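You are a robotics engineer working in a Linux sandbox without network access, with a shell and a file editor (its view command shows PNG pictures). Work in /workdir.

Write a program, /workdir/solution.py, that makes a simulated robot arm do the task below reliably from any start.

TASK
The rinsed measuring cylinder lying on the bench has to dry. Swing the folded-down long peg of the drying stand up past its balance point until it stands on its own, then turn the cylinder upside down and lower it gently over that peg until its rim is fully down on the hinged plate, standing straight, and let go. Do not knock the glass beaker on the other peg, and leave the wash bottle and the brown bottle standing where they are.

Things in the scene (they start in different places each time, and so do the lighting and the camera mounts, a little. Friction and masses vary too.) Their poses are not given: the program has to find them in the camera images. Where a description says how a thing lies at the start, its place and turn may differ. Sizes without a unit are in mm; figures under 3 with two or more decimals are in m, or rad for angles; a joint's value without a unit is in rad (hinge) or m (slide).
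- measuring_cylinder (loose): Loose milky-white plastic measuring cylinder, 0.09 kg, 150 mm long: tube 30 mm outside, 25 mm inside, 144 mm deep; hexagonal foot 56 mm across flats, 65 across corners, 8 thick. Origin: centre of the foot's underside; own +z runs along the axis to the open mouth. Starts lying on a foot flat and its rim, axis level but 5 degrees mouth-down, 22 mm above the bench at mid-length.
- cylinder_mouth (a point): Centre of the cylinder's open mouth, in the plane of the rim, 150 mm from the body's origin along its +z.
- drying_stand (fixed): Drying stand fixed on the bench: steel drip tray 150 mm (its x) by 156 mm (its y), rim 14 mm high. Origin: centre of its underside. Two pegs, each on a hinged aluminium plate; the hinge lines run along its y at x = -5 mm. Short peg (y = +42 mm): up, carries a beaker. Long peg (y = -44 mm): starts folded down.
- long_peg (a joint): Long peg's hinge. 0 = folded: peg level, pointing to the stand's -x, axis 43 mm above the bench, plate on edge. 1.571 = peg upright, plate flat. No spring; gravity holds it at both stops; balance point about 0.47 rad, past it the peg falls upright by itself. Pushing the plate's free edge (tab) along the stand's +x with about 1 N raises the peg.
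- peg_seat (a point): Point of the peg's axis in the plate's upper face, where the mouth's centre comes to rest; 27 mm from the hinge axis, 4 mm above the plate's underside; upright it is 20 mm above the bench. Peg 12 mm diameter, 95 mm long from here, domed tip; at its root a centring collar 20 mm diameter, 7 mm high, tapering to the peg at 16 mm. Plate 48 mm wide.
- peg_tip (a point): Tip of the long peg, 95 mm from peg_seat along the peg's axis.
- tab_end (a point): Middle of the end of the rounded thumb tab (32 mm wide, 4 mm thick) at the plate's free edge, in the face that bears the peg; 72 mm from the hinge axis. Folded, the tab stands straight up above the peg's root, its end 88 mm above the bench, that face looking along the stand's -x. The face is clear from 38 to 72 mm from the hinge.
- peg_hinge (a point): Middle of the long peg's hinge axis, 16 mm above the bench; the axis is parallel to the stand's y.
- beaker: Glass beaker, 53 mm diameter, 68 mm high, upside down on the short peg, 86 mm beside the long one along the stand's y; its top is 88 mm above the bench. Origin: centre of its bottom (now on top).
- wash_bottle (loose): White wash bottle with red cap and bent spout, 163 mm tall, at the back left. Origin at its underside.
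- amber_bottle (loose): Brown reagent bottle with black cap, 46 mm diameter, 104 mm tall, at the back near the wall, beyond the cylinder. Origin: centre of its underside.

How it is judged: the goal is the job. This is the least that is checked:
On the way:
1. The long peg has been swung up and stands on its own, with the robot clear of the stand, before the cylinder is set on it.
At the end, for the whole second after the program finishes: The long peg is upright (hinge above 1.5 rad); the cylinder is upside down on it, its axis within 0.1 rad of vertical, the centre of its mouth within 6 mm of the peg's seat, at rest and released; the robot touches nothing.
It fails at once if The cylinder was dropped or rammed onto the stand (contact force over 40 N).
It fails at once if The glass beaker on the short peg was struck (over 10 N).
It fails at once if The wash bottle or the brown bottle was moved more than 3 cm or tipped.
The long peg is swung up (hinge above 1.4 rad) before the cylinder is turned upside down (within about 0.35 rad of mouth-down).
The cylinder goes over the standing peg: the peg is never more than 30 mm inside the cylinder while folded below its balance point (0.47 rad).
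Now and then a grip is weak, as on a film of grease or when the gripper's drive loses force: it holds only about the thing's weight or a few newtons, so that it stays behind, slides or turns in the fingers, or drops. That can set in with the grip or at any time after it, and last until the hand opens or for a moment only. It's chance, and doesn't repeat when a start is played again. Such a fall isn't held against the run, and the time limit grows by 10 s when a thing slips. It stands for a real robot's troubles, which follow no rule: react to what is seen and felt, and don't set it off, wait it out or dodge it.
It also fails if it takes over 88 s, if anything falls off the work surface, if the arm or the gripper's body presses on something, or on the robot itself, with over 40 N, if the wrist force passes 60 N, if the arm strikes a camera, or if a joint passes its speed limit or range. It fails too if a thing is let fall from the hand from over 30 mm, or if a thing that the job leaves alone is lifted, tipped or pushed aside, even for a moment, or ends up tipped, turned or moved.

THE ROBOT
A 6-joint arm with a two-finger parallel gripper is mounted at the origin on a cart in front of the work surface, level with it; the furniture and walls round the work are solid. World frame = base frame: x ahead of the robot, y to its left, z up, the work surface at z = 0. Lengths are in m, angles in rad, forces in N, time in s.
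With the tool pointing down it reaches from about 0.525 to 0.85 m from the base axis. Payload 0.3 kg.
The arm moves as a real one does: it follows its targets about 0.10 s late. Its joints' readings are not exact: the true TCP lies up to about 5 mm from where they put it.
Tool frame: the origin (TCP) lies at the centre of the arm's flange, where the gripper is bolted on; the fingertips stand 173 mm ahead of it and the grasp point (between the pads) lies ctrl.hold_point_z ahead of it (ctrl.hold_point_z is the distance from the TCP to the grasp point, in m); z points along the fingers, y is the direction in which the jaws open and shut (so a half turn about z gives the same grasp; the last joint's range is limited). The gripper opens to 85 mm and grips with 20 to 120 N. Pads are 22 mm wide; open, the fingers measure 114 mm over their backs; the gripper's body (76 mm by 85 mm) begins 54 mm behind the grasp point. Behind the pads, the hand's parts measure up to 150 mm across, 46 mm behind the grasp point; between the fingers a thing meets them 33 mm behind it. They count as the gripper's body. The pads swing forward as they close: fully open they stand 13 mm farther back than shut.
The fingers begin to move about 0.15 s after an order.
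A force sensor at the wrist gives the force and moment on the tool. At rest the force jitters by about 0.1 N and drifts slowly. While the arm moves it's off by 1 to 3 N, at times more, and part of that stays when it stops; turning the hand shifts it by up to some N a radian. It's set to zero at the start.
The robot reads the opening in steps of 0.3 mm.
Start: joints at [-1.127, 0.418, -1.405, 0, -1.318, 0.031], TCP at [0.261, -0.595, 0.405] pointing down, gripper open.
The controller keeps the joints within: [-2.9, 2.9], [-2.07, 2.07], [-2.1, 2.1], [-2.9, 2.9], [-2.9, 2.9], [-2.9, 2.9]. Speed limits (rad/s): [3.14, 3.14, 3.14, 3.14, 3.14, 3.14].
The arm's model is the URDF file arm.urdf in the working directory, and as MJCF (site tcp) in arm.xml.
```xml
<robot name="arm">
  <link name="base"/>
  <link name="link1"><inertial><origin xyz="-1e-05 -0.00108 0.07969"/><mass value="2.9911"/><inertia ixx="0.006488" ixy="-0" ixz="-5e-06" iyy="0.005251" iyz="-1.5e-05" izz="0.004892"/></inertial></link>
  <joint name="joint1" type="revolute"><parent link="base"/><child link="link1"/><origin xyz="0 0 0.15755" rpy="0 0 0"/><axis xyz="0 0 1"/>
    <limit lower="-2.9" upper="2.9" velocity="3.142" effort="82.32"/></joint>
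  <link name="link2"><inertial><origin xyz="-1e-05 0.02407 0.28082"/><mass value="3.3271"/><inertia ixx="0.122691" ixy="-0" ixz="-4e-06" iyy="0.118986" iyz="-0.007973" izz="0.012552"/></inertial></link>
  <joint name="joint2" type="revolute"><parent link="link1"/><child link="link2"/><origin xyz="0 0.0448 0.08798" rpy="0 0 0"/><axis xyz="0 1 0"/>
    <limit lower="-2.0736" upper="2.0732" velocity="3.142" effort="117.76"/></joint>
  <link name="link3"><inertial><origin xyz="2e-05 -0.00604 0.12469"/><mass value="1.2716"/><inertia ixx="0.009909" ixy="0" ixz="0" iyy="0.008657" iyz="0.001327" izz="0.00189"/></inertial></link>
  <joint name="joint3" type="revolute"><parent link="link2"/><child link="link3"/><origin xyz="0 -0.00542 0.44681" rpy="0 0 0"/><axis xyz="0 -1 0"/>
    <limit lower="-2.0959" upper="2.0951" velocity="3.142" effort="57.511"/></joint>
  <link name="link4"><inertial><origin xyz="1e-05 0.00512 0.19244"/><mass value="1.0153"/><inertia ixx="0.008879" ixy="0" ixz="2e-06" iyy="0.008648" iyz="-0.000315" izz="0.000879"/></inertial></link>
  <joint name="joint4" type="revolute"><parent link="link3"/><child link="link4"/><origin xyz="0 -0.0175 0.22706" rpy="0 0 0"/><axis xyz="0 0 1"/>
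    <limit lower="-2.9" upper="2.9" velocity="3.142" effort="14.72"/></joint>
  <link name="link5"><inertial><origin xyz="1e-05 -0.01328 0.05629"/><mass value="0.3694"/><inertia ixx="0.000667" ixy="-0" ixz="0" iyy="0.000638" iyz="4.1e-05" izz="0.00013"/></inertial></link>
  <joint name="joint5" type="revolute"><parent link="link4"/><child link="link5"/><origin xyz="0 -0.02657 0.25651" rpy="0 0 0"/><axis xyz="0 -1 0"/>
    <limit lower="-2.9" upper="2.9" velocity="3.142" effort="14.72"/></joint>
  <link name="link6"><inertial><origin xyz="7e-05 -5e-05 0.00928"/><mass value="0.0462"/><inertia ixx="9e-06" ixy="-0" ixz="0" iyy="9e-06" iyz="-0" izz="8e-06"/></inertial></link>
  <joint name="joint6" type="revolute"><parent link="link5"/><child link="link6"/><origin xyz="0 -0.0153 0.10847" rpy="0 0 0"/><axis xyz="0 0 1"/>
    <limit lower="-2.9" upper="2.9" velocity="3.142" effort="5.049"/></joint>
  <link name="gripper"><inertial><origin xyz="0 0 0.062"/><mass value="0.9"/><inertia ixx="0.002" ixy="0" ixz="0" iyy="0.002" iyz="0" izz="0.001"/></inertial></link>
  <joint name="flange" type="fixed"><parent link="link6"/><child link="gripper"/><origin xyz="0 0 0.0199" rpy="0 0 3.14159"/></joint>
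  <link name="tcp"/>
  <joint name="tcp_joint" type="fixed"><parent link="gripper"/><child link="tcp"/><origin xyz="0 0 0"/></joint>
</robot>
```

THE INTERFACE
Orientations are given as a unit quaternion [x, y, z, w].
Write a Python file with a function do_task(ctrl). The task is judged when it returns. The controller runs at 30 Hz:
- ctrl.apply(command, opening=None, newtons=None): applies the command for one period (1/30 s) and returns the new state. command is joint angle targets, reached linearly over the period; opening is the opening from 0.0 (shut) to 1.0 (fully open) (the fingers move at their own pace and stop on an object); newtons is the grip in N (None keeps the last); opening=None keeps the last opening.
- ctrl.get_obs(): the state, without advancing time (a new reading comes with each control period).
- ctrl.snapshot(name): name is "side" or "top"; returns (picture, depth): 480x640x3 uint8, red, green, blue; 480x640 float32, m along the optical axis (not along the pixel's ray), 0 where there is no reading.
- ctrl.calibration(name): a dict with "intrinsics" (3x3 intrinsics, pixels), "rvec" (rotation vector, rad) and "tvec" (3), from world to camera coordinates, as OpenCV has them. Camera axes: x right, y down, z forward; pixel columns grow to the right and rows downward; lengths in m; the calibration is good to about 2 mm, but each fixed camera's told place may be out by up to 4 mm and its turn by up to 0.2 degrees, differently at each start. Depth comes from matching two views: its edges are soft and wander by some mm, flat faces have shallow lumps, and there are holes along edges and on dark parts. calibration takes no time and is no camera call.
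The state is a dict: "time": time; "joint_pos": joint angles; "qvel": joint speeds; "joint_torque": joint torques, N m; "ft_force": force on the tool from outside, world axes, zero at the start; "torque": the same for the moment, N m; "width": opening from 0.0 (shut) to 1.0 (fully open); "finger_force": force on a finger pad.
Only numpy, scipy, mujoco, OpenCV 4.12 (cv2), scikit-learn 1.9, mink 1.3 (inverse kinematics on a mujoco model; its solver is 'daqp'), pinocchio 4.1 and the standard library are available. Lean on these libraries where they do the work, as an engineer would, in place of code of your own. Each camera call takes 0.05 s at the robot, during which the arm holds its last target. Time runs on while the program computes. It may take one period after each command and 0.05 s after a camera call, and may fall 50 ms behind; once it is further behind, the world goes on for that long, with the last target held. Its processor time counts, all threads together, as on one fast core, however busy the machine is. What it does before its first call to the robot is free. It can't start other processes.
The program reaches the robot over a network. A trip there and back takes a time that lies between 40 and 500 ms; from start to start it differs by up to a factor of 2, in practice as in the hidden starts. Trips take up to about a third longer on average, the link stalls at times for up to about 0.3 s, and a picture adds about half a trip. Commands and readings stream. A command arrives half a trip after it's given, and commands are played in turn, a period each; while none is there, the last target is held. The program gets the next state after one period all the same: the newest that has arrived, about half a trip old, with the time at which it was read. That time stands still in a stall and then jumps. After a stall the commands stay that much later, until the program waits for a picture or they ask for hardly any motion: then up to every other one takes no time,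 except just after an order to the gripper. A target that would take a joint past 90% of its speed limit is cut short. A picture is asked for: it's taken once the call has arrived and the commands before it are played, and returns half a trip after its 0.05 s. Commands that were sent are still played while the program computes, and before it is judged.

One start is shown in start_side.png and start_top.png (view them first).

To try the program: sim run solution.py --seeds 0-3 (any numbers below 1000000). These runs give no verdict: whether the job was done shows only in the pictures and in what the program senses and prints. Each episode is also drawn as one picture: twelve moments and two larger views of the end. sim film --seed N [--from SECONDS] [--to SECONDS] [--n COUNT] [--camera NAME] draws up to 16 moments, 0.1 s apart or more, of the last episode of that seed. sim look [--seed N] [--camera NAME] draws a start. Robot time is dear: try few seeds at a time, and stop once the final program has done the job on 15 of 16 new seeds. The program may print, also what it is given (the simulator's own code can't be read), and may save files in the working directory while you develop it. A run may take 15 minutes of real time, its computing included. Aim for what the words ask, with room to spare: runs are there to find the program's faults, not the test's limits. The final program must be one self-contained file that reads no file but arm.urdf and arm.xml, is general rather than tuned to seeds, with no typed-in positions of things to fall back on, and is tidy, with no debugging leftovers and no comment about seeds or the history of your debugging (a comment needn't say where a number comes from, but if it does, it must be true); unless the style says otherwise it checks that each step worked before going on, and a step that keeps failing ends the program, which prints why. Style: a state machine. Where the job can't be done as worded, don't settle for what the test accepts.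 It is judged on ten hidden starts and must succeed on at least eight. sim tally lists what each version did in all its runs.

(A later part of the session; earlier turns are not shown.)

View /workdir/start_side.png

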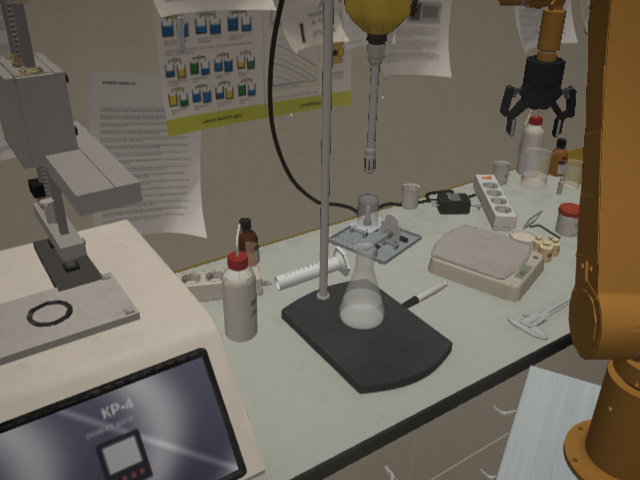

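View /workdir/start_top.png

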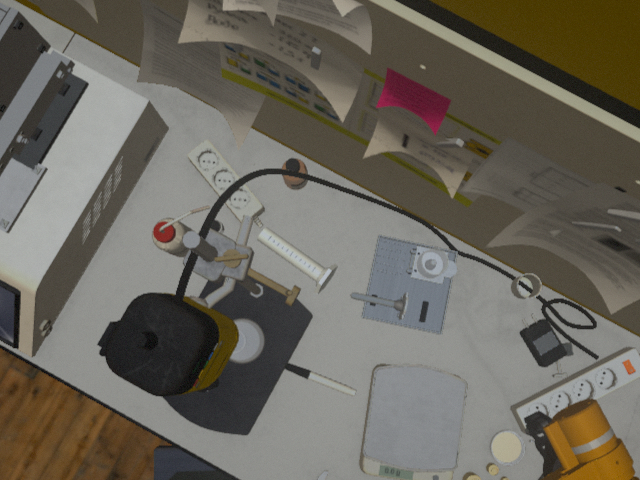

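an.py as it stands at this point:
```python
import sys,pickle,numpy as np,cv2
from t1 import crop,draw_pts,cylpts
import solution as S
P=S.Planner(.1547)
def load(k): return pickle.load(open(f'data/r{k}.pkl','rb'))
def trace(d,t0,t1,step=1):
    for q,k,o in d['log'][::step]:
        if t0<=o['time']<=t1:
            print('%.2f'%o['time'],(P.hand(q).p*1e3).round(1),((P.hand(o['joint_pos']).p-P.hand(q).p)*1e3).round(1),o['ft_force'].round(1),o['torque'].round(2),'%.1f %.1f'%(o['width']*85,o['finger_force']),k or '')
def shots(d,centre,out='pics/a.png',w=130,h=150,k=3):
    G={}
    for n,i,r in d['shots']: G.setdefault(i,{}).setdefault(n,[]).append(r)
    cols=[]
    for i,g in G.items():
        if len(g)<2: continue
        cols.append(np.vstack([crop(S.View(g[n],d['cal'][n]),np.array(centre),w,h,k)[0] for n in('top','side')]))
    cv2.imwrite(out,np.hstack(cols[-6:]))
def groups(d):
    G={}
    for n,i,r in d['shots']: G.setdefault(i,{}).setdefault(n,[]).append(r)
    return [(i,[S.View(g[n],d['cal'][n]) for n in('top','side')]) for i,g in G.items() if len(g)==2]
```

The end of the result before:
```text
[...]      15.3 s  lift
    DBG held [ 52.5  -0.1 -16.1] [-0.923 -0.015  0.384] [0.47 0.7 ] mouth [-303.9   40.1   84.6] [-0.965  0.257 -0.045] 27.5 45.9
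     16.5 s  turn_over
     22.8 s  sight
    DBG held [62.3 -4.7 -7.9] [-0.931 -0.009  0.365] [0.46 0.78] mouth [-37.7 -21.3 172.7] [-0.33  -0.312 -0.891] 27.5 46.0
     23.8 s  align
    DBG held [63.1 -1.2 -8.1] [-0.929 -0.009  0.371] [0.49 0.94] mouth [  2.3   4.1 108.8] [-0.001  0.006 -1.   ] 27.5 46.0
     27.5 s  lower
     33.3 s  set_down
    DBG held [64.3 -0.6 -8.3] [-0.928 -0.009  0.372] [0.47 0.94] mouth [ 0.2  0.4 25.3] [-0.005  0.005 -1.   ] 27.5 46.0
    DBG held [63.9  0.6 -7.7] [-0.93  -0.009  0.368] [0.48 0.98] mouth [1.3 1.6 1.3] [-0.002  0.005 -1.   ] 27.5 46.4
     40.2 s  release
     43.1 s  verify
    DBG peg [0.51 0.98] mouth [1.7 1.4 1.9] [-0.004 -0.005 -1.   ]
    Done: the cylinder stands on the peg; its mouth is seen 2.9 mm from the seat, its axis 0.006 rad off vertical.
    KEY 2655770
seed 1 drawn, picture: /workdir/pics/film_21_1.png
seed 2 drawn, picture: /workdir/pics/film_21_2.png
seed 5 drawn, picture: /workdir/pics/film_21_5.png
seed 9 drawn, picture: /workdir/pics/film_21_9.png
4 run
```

```bash
cd /workdir; cat > t11.py <<'E'
from an import *
np.set_printoptions(suppress=True,linewidth=200)
k=int(sys.argv[1]);d=load(k);G=groups(d);top,side=G[0][1];st,_=S.find_stand(top,S.HeightMap(top))
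i0,i1=G[-3][0],G[-2][0];o0=d['log'][i0][2];p0=P.hand(o0['joint_pos']).p
for q,_,o in d['log'][i0:i1+40:6]:
    print('%.2f'%o['time'],(st.R.T@(P.hand(q).p-p0)*1e3).round(1),(st.R.T@(P.hand(o['joint_pos']).p-p0)*1e3).round(1),(st.R.T@(o['ft_force']-o0['ft_force'])).round(1),(st.R.T@(o['torque']-o0['torque'])).round(2))
E
python t11.py 1; echo; python t11.py 2; cat > t12.py <<'E'
from an import *
rows=[]
for k in map(int,sys.argv[1:]):
    d=load(k);G=groups(d);top,side=G[0][1];st,_=S.find_stand(top,S.HeightMap(top));sh,_=S.side_camera_shift(side,st);side.eye=side.eye+sh
    V=G[-1][1];V[1].eye=side.eye;ims=[]
    for v,c,h in((V[0],st.world(S.SEAT+[0,0,.1]),60),(V[1],st.world(S.SEAT+[0,0,.06]),100)):
        im,o=crop(v,c,60,h,8);draw_pts(im,v,cylpts(v,S.Pose(st.world(S.SEAT)+.15*S.UP,S.frame(S.EY,-S.UP))),8,o,(255,0,0))
        draw_pts(im,v,st.world(S.line_samples([(-.001,-.068,.02),(.05,-.068,.02),(.05,-.02,.02),(-.001,-.02,.02),(-.001,-.068,.02)],.003)[0]),8,o,(0,0,255));ims.append(im)
    rows.append(np.vstack(ims))
cv2.imwrite('pics/a.png',np.hstack(rows))
E
python t12.py 1 2 5 9
```

View /workdir/pics/a.png

```text
33.88 [-0.3  0.2  0.2] [0. 0. 0.] [0. 0. 0.] [0. 0. 0.]
34.08 [-1.5  0.8  0.2] [ 0. -0.  0.] [-0.1  0.1  0. ] [ 0.  0. -0.]
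34.28 [-2.3  1.1 -0. ] [ 0.1  0.2 -0.4] [ 0.  -0.   0.1] [-0.01  0.01  0.  ]
34.48 [-2.3  1.1 -1.5] [-0.3 -0.1 -0.9] [0.1 0.2 0.2] [-0.01  0.01 -0.01]
34.68 [-2.3  1.1 -2.9] [-1.   0.6 -0.9] [0.  0.2 0.1] [ 0. -0. -0.]
34.88 [-2.3  1.1 -4.4] [-1.9  1.1 -1.7] [ 0.   0.5 -0.3] [-0.01  0.   -0.  ]
35.08 [-2.3  1.1 -5.9] [-2.2  1.2 -4.1] [-0.1  0.4 -0. ] [ 0. -0.  0.]
35.28 [-2.3  1.1 -7.4] [-2.3  1.1 -5.9] [-0.2  0.1 -0. ] [0. 0. 0.]
35.48 [-2.3  1.1 -8.9] [-2.3  1.1 -7.5] [-0.1  0.2  0.3] [ 0.   -0.   -0.01]
35.68 [ -2.3   1.1 -10.4] [-2.4  1.2 -9. ] [-0.1  0.2  0.1] [ 0. -0.  0.]
35.88 [ -2.3   1.1 -11.9] [ -2.4   1.2 -10.5] [-0.4  0.1  0. ] [ 0.   -0.    0.01]
36.08 [ -2.3   1.1 -13.3] [ -2.5   1.2 -11.9] [-0.1  0.1  0.1] [-0.  0.  0.]
36.28 [ -2.3   1.1 -14.8] [ -2.5   1.2 -13.4] [-0.4 -0.1 -0.1] [-0.    0.01 -0.  ]
36.48 [ -2.3   1.1 -16.3] [ -2.5   1.2 -14.8] [0.4 0.2 0.2] [ 0.04 -0.04 -0.06]
36.68 [ -2.2   1.1 -17.6] [ -2.4   1.3 -16.1] [1.3 0.7 1.2] [ 0.19 -0.1  -0.2 ]
36.88 [ -1.6   1.3 -18.8] [ -2.4   1.5 -17.3] [2.7 1.1 2. ] [ 0.43 -0.18 -0.4 ]
37.08 [ -0.3   1.8 -19.1] [ -2.4   1.5 -18.6] [4.3 2.4 4.2] [ 0.89 -0.32 -0.78]
37.28 [  1.    2.5 -19.5] [ -1.9   1.8 -20.4] [3.9 2.3 1. ] [ 0.47 -0.57 -0.75]
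37.48 [  2.2   3.1 -20.2] [ -1.1   2.3 -21.5] [0.9 0.7 0.1] [ 0.06 -0.2  -0.18]
37.68 [  2.4   3.1 -20.9] [  0.3   2.7 -21.5] [-0.5  0.4 -0.2] [-0.01 -0.   -0.  ]
37.88 [  2.4   3.1 -21.7] [  1.7   3.  -21.4] [-0.4  0.4 -0.1] [-0. -0.  0.]
38.08 [  2.4   3.1 -22.4] [  2.2   3.  -21.8] [-0.5  0.1 -0.3] [-0.  0.  0.]
38.28 [  2.4   3.1 -23.2] [  2.2   2.9 -22.5] [-0.5  0.8 -0.2] [-0.01 -0.    0.  ]
38.48 [  2.4   3.1 -24. ] [  2.1   2.8 -23.3] [-0.3  0.7 -0.2] [-0. -0. -0.]
38.68 [  2.4   3.1 -24.8] [  2.    2.8 -24. ] [-0.5  0.5 -0.1] [-0.01 -0.01 -0.  ]
38.88 [  2.4   3.1 -25.5] [  1.9   2.7 -24.8] [-0.4  0.5 -0.1] [-0.  0. -0.]
39.08 [  2.4   3.1 -26.3] [  1.9   2.7 -25.4] [-0.5  0.2  0.4] [0.05 0.07 0.02]
39.28 [  2.4   3.1 -26.8] [  2.2   3.3 -25.5] [-0.8 -0.4  3. ] [0.31 0.35 0.1 ]
39.48 [  2.2   3.  -27. ] [  2.4   3.5 -25.5] [-1.2 -0.8  5.7] [0.59 0.68 0.2 ]
39.68 [  1.8   2.6 -26.8] [  2.4   3.6 -25.6] [-1.2 -0.9  6.4] [0.67 0.77 0.22]
39.88 [  1.5   2.1 -26.5] [  2.4   3.6 -25.5] [-1.2 -1.   6.3] [0.66 0.76 0.21]
40.08 [  1.5   2.1 -26.5] [  2.3   3.6 -25.6] [-1.1 -0.9  6.2] [0.66 0.75 0.21]
40.28 [  1.5   2.1 -26.5] [  2.4   3.6 -25.6] [-1.2 -0.9  6.2] [0.66 0.74 0.22]
40.48 [  1.5   2.1 -26.5] [  2.4   3.6 -25.6] [-1.2 -0.9  6.2] [0.66 0.75 0.21]
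40.68 [  1.5   2.1 -26.5] [  2.4   3.6 -25.6] [-1.2 -0.9  6.2] [0.67 0.75 0.21]
41.87 [  1.5   2.1 -26.5] [  2.4   3.6 -25.5] [-1.2 -0.8  6.2] [0.66 0.74 0.21]
42.07 [  1.5   2.1 -26.5] [  2.4   3.6 -25.6] [-1.3 -0.9  6.1] [0.66 0.75 0.2 ]
42.27 [  1.5   2.1 -26.5] [  3.5   3.6 -26.5] [-0.1  0.1  1.2] [ 0.13  0.12 -0.01]
42.47 [  1.5   2.1 -26.5] [  3.6   3.6 -26.5] [-0.3  0.2  1. ] [0.13 0.11 0.  ]
42.67 [  1.5   2.1 -26.5] [  2.5   2.6 -27.4] [-0.4 -0.   0.9] [0.12 0.12 0.01]
42.87 [  3.9  -0.8 -26.5] [  2.1   2.3 -27.7] [ 0.2 -0.   0.5] [ 0.13  0.12 -0.01]
43.07 [ 12.  -10.2 -26.5] [  5.2  -0.5 -28.2] [0.6 0.5 0.7] [ 0.13  0.11 -0.  ]

34.08 [0.3 0.4 0.5] [0. 0. 0.] [0. 0. 0.] [0. 0. 0.]
34.28 [-0.2  0.5  0.5] [-0. -0. -0.] [ 0.  -0.   0.1] [ 0.01  0.01 -0.  ]
34.47 [-0.5  0.6  0.3] [ 0.1  0.1 -0.1] [ 0.1  0.1 -0.3] [-0.01 -0.    0.  ]
34.68 [-0.5  0.6 -1. ] [ 0.2  0.4 -0. ] [ 0.1 -0.  -0.1] [ 0. -0. -0.]
34.88 [-0.5  0.6 -2.6] [ 0.2  0.4 -0.1] [ 0.2 -0.2 -0. ] [0.   0.01 0.02]
35.08 [-0.5  0.6 -4.2] [ 0.2  0.5 -1.9] [ 0.1 -0.3 -0.2] [ 0.    0.01 -0.01]
35.28 [-0.5  0.6 -5.8] [ 0.1  0.5 -3.9] [-0.1  0.2  0.2] [ 0.    0.01 -0.  ]
35.48 [-0.5  0.6 -7.4] [ 0.1  0.4 -5.7] [-0.  -0.2 -0. ] [-0.    0.   -0.01]
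35.68 [-0.5  0.6 -9. ] [-0.   0.4 -7.3] [-0.5  0.2 -0.1] [-0.    0.   -0.01]
35.88 [ -0.7   0.6 -10.5] [-0.3  0.4 -8.8] [-0.2  0.1  0.5] [ 0.05  0.06 -0.02]
36.08 [ -0.7   0.6 -11.8] [ -0.4   0.7 -10.2] [1.3 0.3 1.1] [ 0.19 -0.09 -0.21]
36.28 [ -0.4   0.7 -12.9] [ -0.4   0.8 -11.4] [2.6 0.1 2.2] [ 0.34 -0.15 -0.37]
36.48 [  0.8   0.9 -13.6] [ -0.4   0.8 -12.4] [4.7 1.  3.8] [ 0.55 -0.23 -0.57]
36.67 [  2.1   1.3 -13.9] [ -0.4   0.7 -13.5] [6.5 2.  5.4] [ 0.79 -0.33 -0.83]
36.88 [  3.5   1.7 -13.9] [ -0.1   1.2 -14.3] [5.6 1.1 4.1] [ 0.53 -0.35 -0.62]
37.08 [  4.9   1.9 -14.2] [  0.2   1.8 -14.8] [4.6 0.6 3.7] [ 0.4  -0.32 -0.51]
37.28 [  6.2   2.2 -14.7] [  1.4   1.9 -15.3] [1.8 1.4 1.8] [ 0.36 -0.15 -0.39]
37.48 [  6.5   2.4 -15.8] [  3.5   1.  -16.2] [-0.4 -0.4  0.1] [ 0.01  0.01 -0.  ]
37.68 [  6.5   2.4 -17. ] [  5.4   1.8 -16.5] [-0.1 -0.1  0.3] [ 0.    0.01 -0.  ]
37.88 [  6.4   2.4 -17.8] [  6.1   2.  -17.3] [-0.2  0.1  0.4] [-0.  0. -0.]
38.08 [  6.4   2.4 -18.5] [  6.3   2.  -17.8] [-0.2  0.   0.2] [ 0.    0.   -0.01]
38.28 [  6.4   2.4 -19.2] [  6.2   1.9 -18.5] [ 0.2 -0.1 -0.1] [ 0.    0.01 -0.01]
38.48 [  6.4   2.4 -20. ] [  6.1   1.8 -19.2] [-0.1 -0.1 -0.3] [-0.  0. -0.]
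38.67 [  6.4   2.4 -20.8] [  6.3   2.  -20.2] [-0.1 -0.3 -0. ] [-0.   -0.   -0.01]
38.88 [  6.4   2.4 -21.6] [  6.4   2.3 -20.9] [-0.3 -0.5  0.2] [ 0.01  0.   -0.01]
39.08 [  6.3   2.4 -22.3] [  6.4   2.3 -21.6] [-0.4 -0.4 -0.1] [ 0.    0.01 -0.01]
39.28 [  6.1   2.4 -23.1] [  6.3   2.4 -22.3] [-0.1 -0.4 -0.3] [ 0.01  0.   -0.  ]
39.48 [  6.1   2.4 -23.9] [  6.3   2.4 -23.1] [ 0.  -0.1 -0.1] [ 0.01  0.01 -0.  ]
39.68 [  6.1   2.4 -24.7] [  6.3   2.4 -23.9] [ 0.1 -0.2  0.3] [0.05 0.1  0.02]
39.88 [  6.1   2.3 -25.3] [  6.2   2.6 -23.9] [-0.1 -1.   3.3] [0.18 0.51 0.11]
40.08 [  5.9   2.  -25.4] [  6.2   2.8 -24. ] [ 0.  -1.3  5.5] [0.3  0.82 0.16]
40.28 [  5.7   1.6 -25.2] [  6.3   2.9 -24. ] [-0.3 -1.3  6. ] [0.34 0.93 0.2 ]
40.48 [  5.4   1.2 -25.1] [  6.2   2.9 -24. ] [-0.3 -1.7  6.1] [0.34 0.93 0.21]
40.68 [  5.4   1.2 -25.1] [  6.3   2.9 -24. ] [-0.3 -1.3  5.9] [0.35 0.91 0.17]
40.88 [  5.4   1.2 -25.1] [  6.3   2.9 -24. ] [-0.3 -1.2  5.8] [0.35 0.91 0.17]
41.08 [  5.4   1.2 -25.1] [  6.3   2.9 -24. ] [-0.3 -1.2  5.9] [0.35 0.91 0.18]
41.28 [  5.4   1.2 -25.1] [  6.3   2.9 -24. ] [-0.3 -1.2  5.9] [0.35 0.91 0.18]
42.44 [  5.4   1.2 -25.1] [  6.3   2.9 -24. ] [-0.3 -1.4  5.8] [0.35 0.91 0.18]
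42.64 [  5.4   1.2 -25.1] [  6.3   2.9 -24.1] [ 0.4 -0.2  4.3] [0.42 0.66 0.01]
42.84 [  5.4   1.2 -25.1] [  6.7   3.2 -24.8] [-0.1 -0.7  0.6] [0.06 0.14 0.02]
43.04 [  5.4   1.2 -25.1] [  6.6   3.  -24.8] [ 0.4 -0.3  1.4] [ 0.1   0.18 -0.01]
43.24 [  5.4   1.2 -25.1] [  5.9   1.8 -25.7] [-0.  -0.2  0.8] [0.1  0.17 0.01]
43.44 [ 10.2  -1.4 -25.1] [  5.8   1.4 -26. ] [-0.6 -0.1  0.8] [0.09 0.18 0.  ]
43.64 [ 21.9  -7.9 -25.1] [ 11.8  -1.9 -26.5] [-0.7  0.1  1.2] [ 0.09  0.18 -0.01]
```

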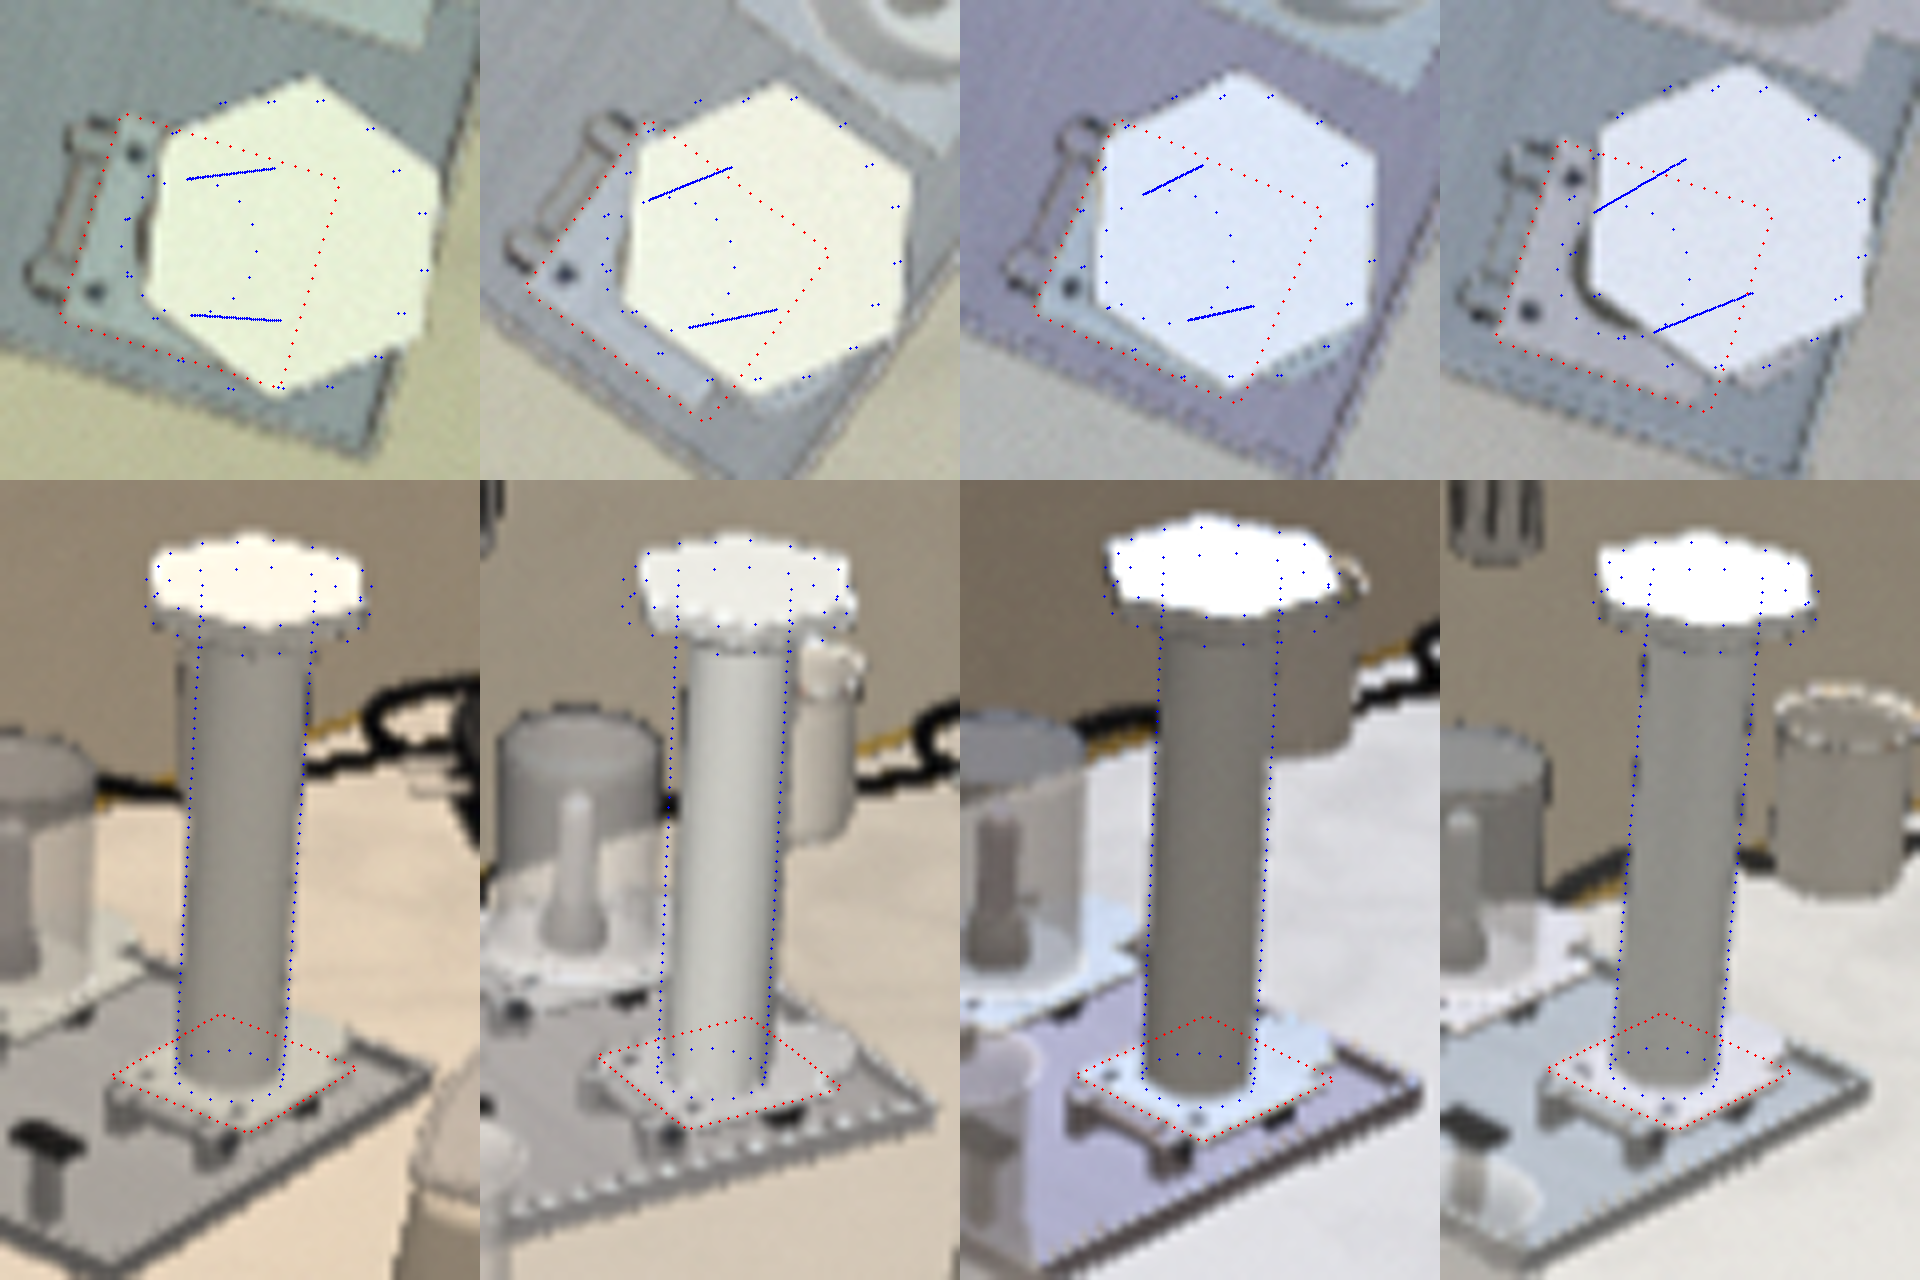

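```bash
cd /workdir; cat > t13.py <<'E'
from an import *
rows=[]
for k in map(int,sys.argv[1:]):
    d=load(k);G=groups(d);top,side=G[0][1];st,_=S.find_stand(top,S.HeightMap(top));sh,_=S.side_camera_shift(side,st);side.eye=side.eye+sh
    V=G[1][1];V[1].eye=side.eye;ims=[]
    circ=lambda r,z:np.array([S.SEAT+r*S.heading(a)+z*S.UP for a in np.arange(0,6.3,.3)])
    for v,c,h in((V[0],st.world(S.SEAT+[0,0,.03]),32),(V[1],st.world(S.SEAT+[0,0,.05]),55)):
        im,o=crop(v,c,40,h,11);draw_pts(im,v,st.world(np.vstack([circ(.01,0),circ(.006,.089)])),11,o,(0,0,255));ims.append(im)
    i,V=G[3];V[1].eye=side.eye;V[0].compare_with(top);V[1].compare_with(side);h=P.hand(d['log'][i-1][2]['joint_pos'])
    sg=-np.sign(h.R[2,0]);ax=np.array([sg*.907,0,.42]);g=S.Pose(np.array([0,0,.01])-.056*ax,S.frame(S.EY,ax)).carried_by(h)
    f=S.fit_cylinder(V,g,.056,[.015,.015,.02,.1,.1,.5]);print(k,f.pose.seen_from(h).p.round(4),f.pose.seen_from(h).z.round(3),f[1:])
    for v in V:
        im,o=crop(v,h.p-[0,0,.02],88,88,5);draw_pts(im,v,cylpts(v,f.pose)[::2],5,o,(255,0,0));ims.append(im)
    rows.append(np.vstack(ims))
cv2.imwrite('pics/a.png',np.hstack(rows))
E
python t13.py 1 2 5 9
```

View /workdir/pics/a.png

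```text
1 [ 0.0562 -0.0113 -0.0157] [-0.906  0.058  0.42 ] (np.float64(0.5133926590126763), np.float64(0.8904110773050211))
2 [-0.0615  0.0051 -0.0131] [ 0.909 -0.01   0.418] (np.float64(0.40867702369943987), np.float64(0.9142672048405593))
5 [ 0.0565 -0.0054 -0.0146] [-0.908  0.008  0.419] (np.float64(0.5120103850127562), np.float64(0.8195068617685448))
9 [ 0.0627 -0.0039 -0.0076] [-0.935 -0.01   0.355] (np.float64(0.4671669417633262), np.float64(0.7826664055419661))
```

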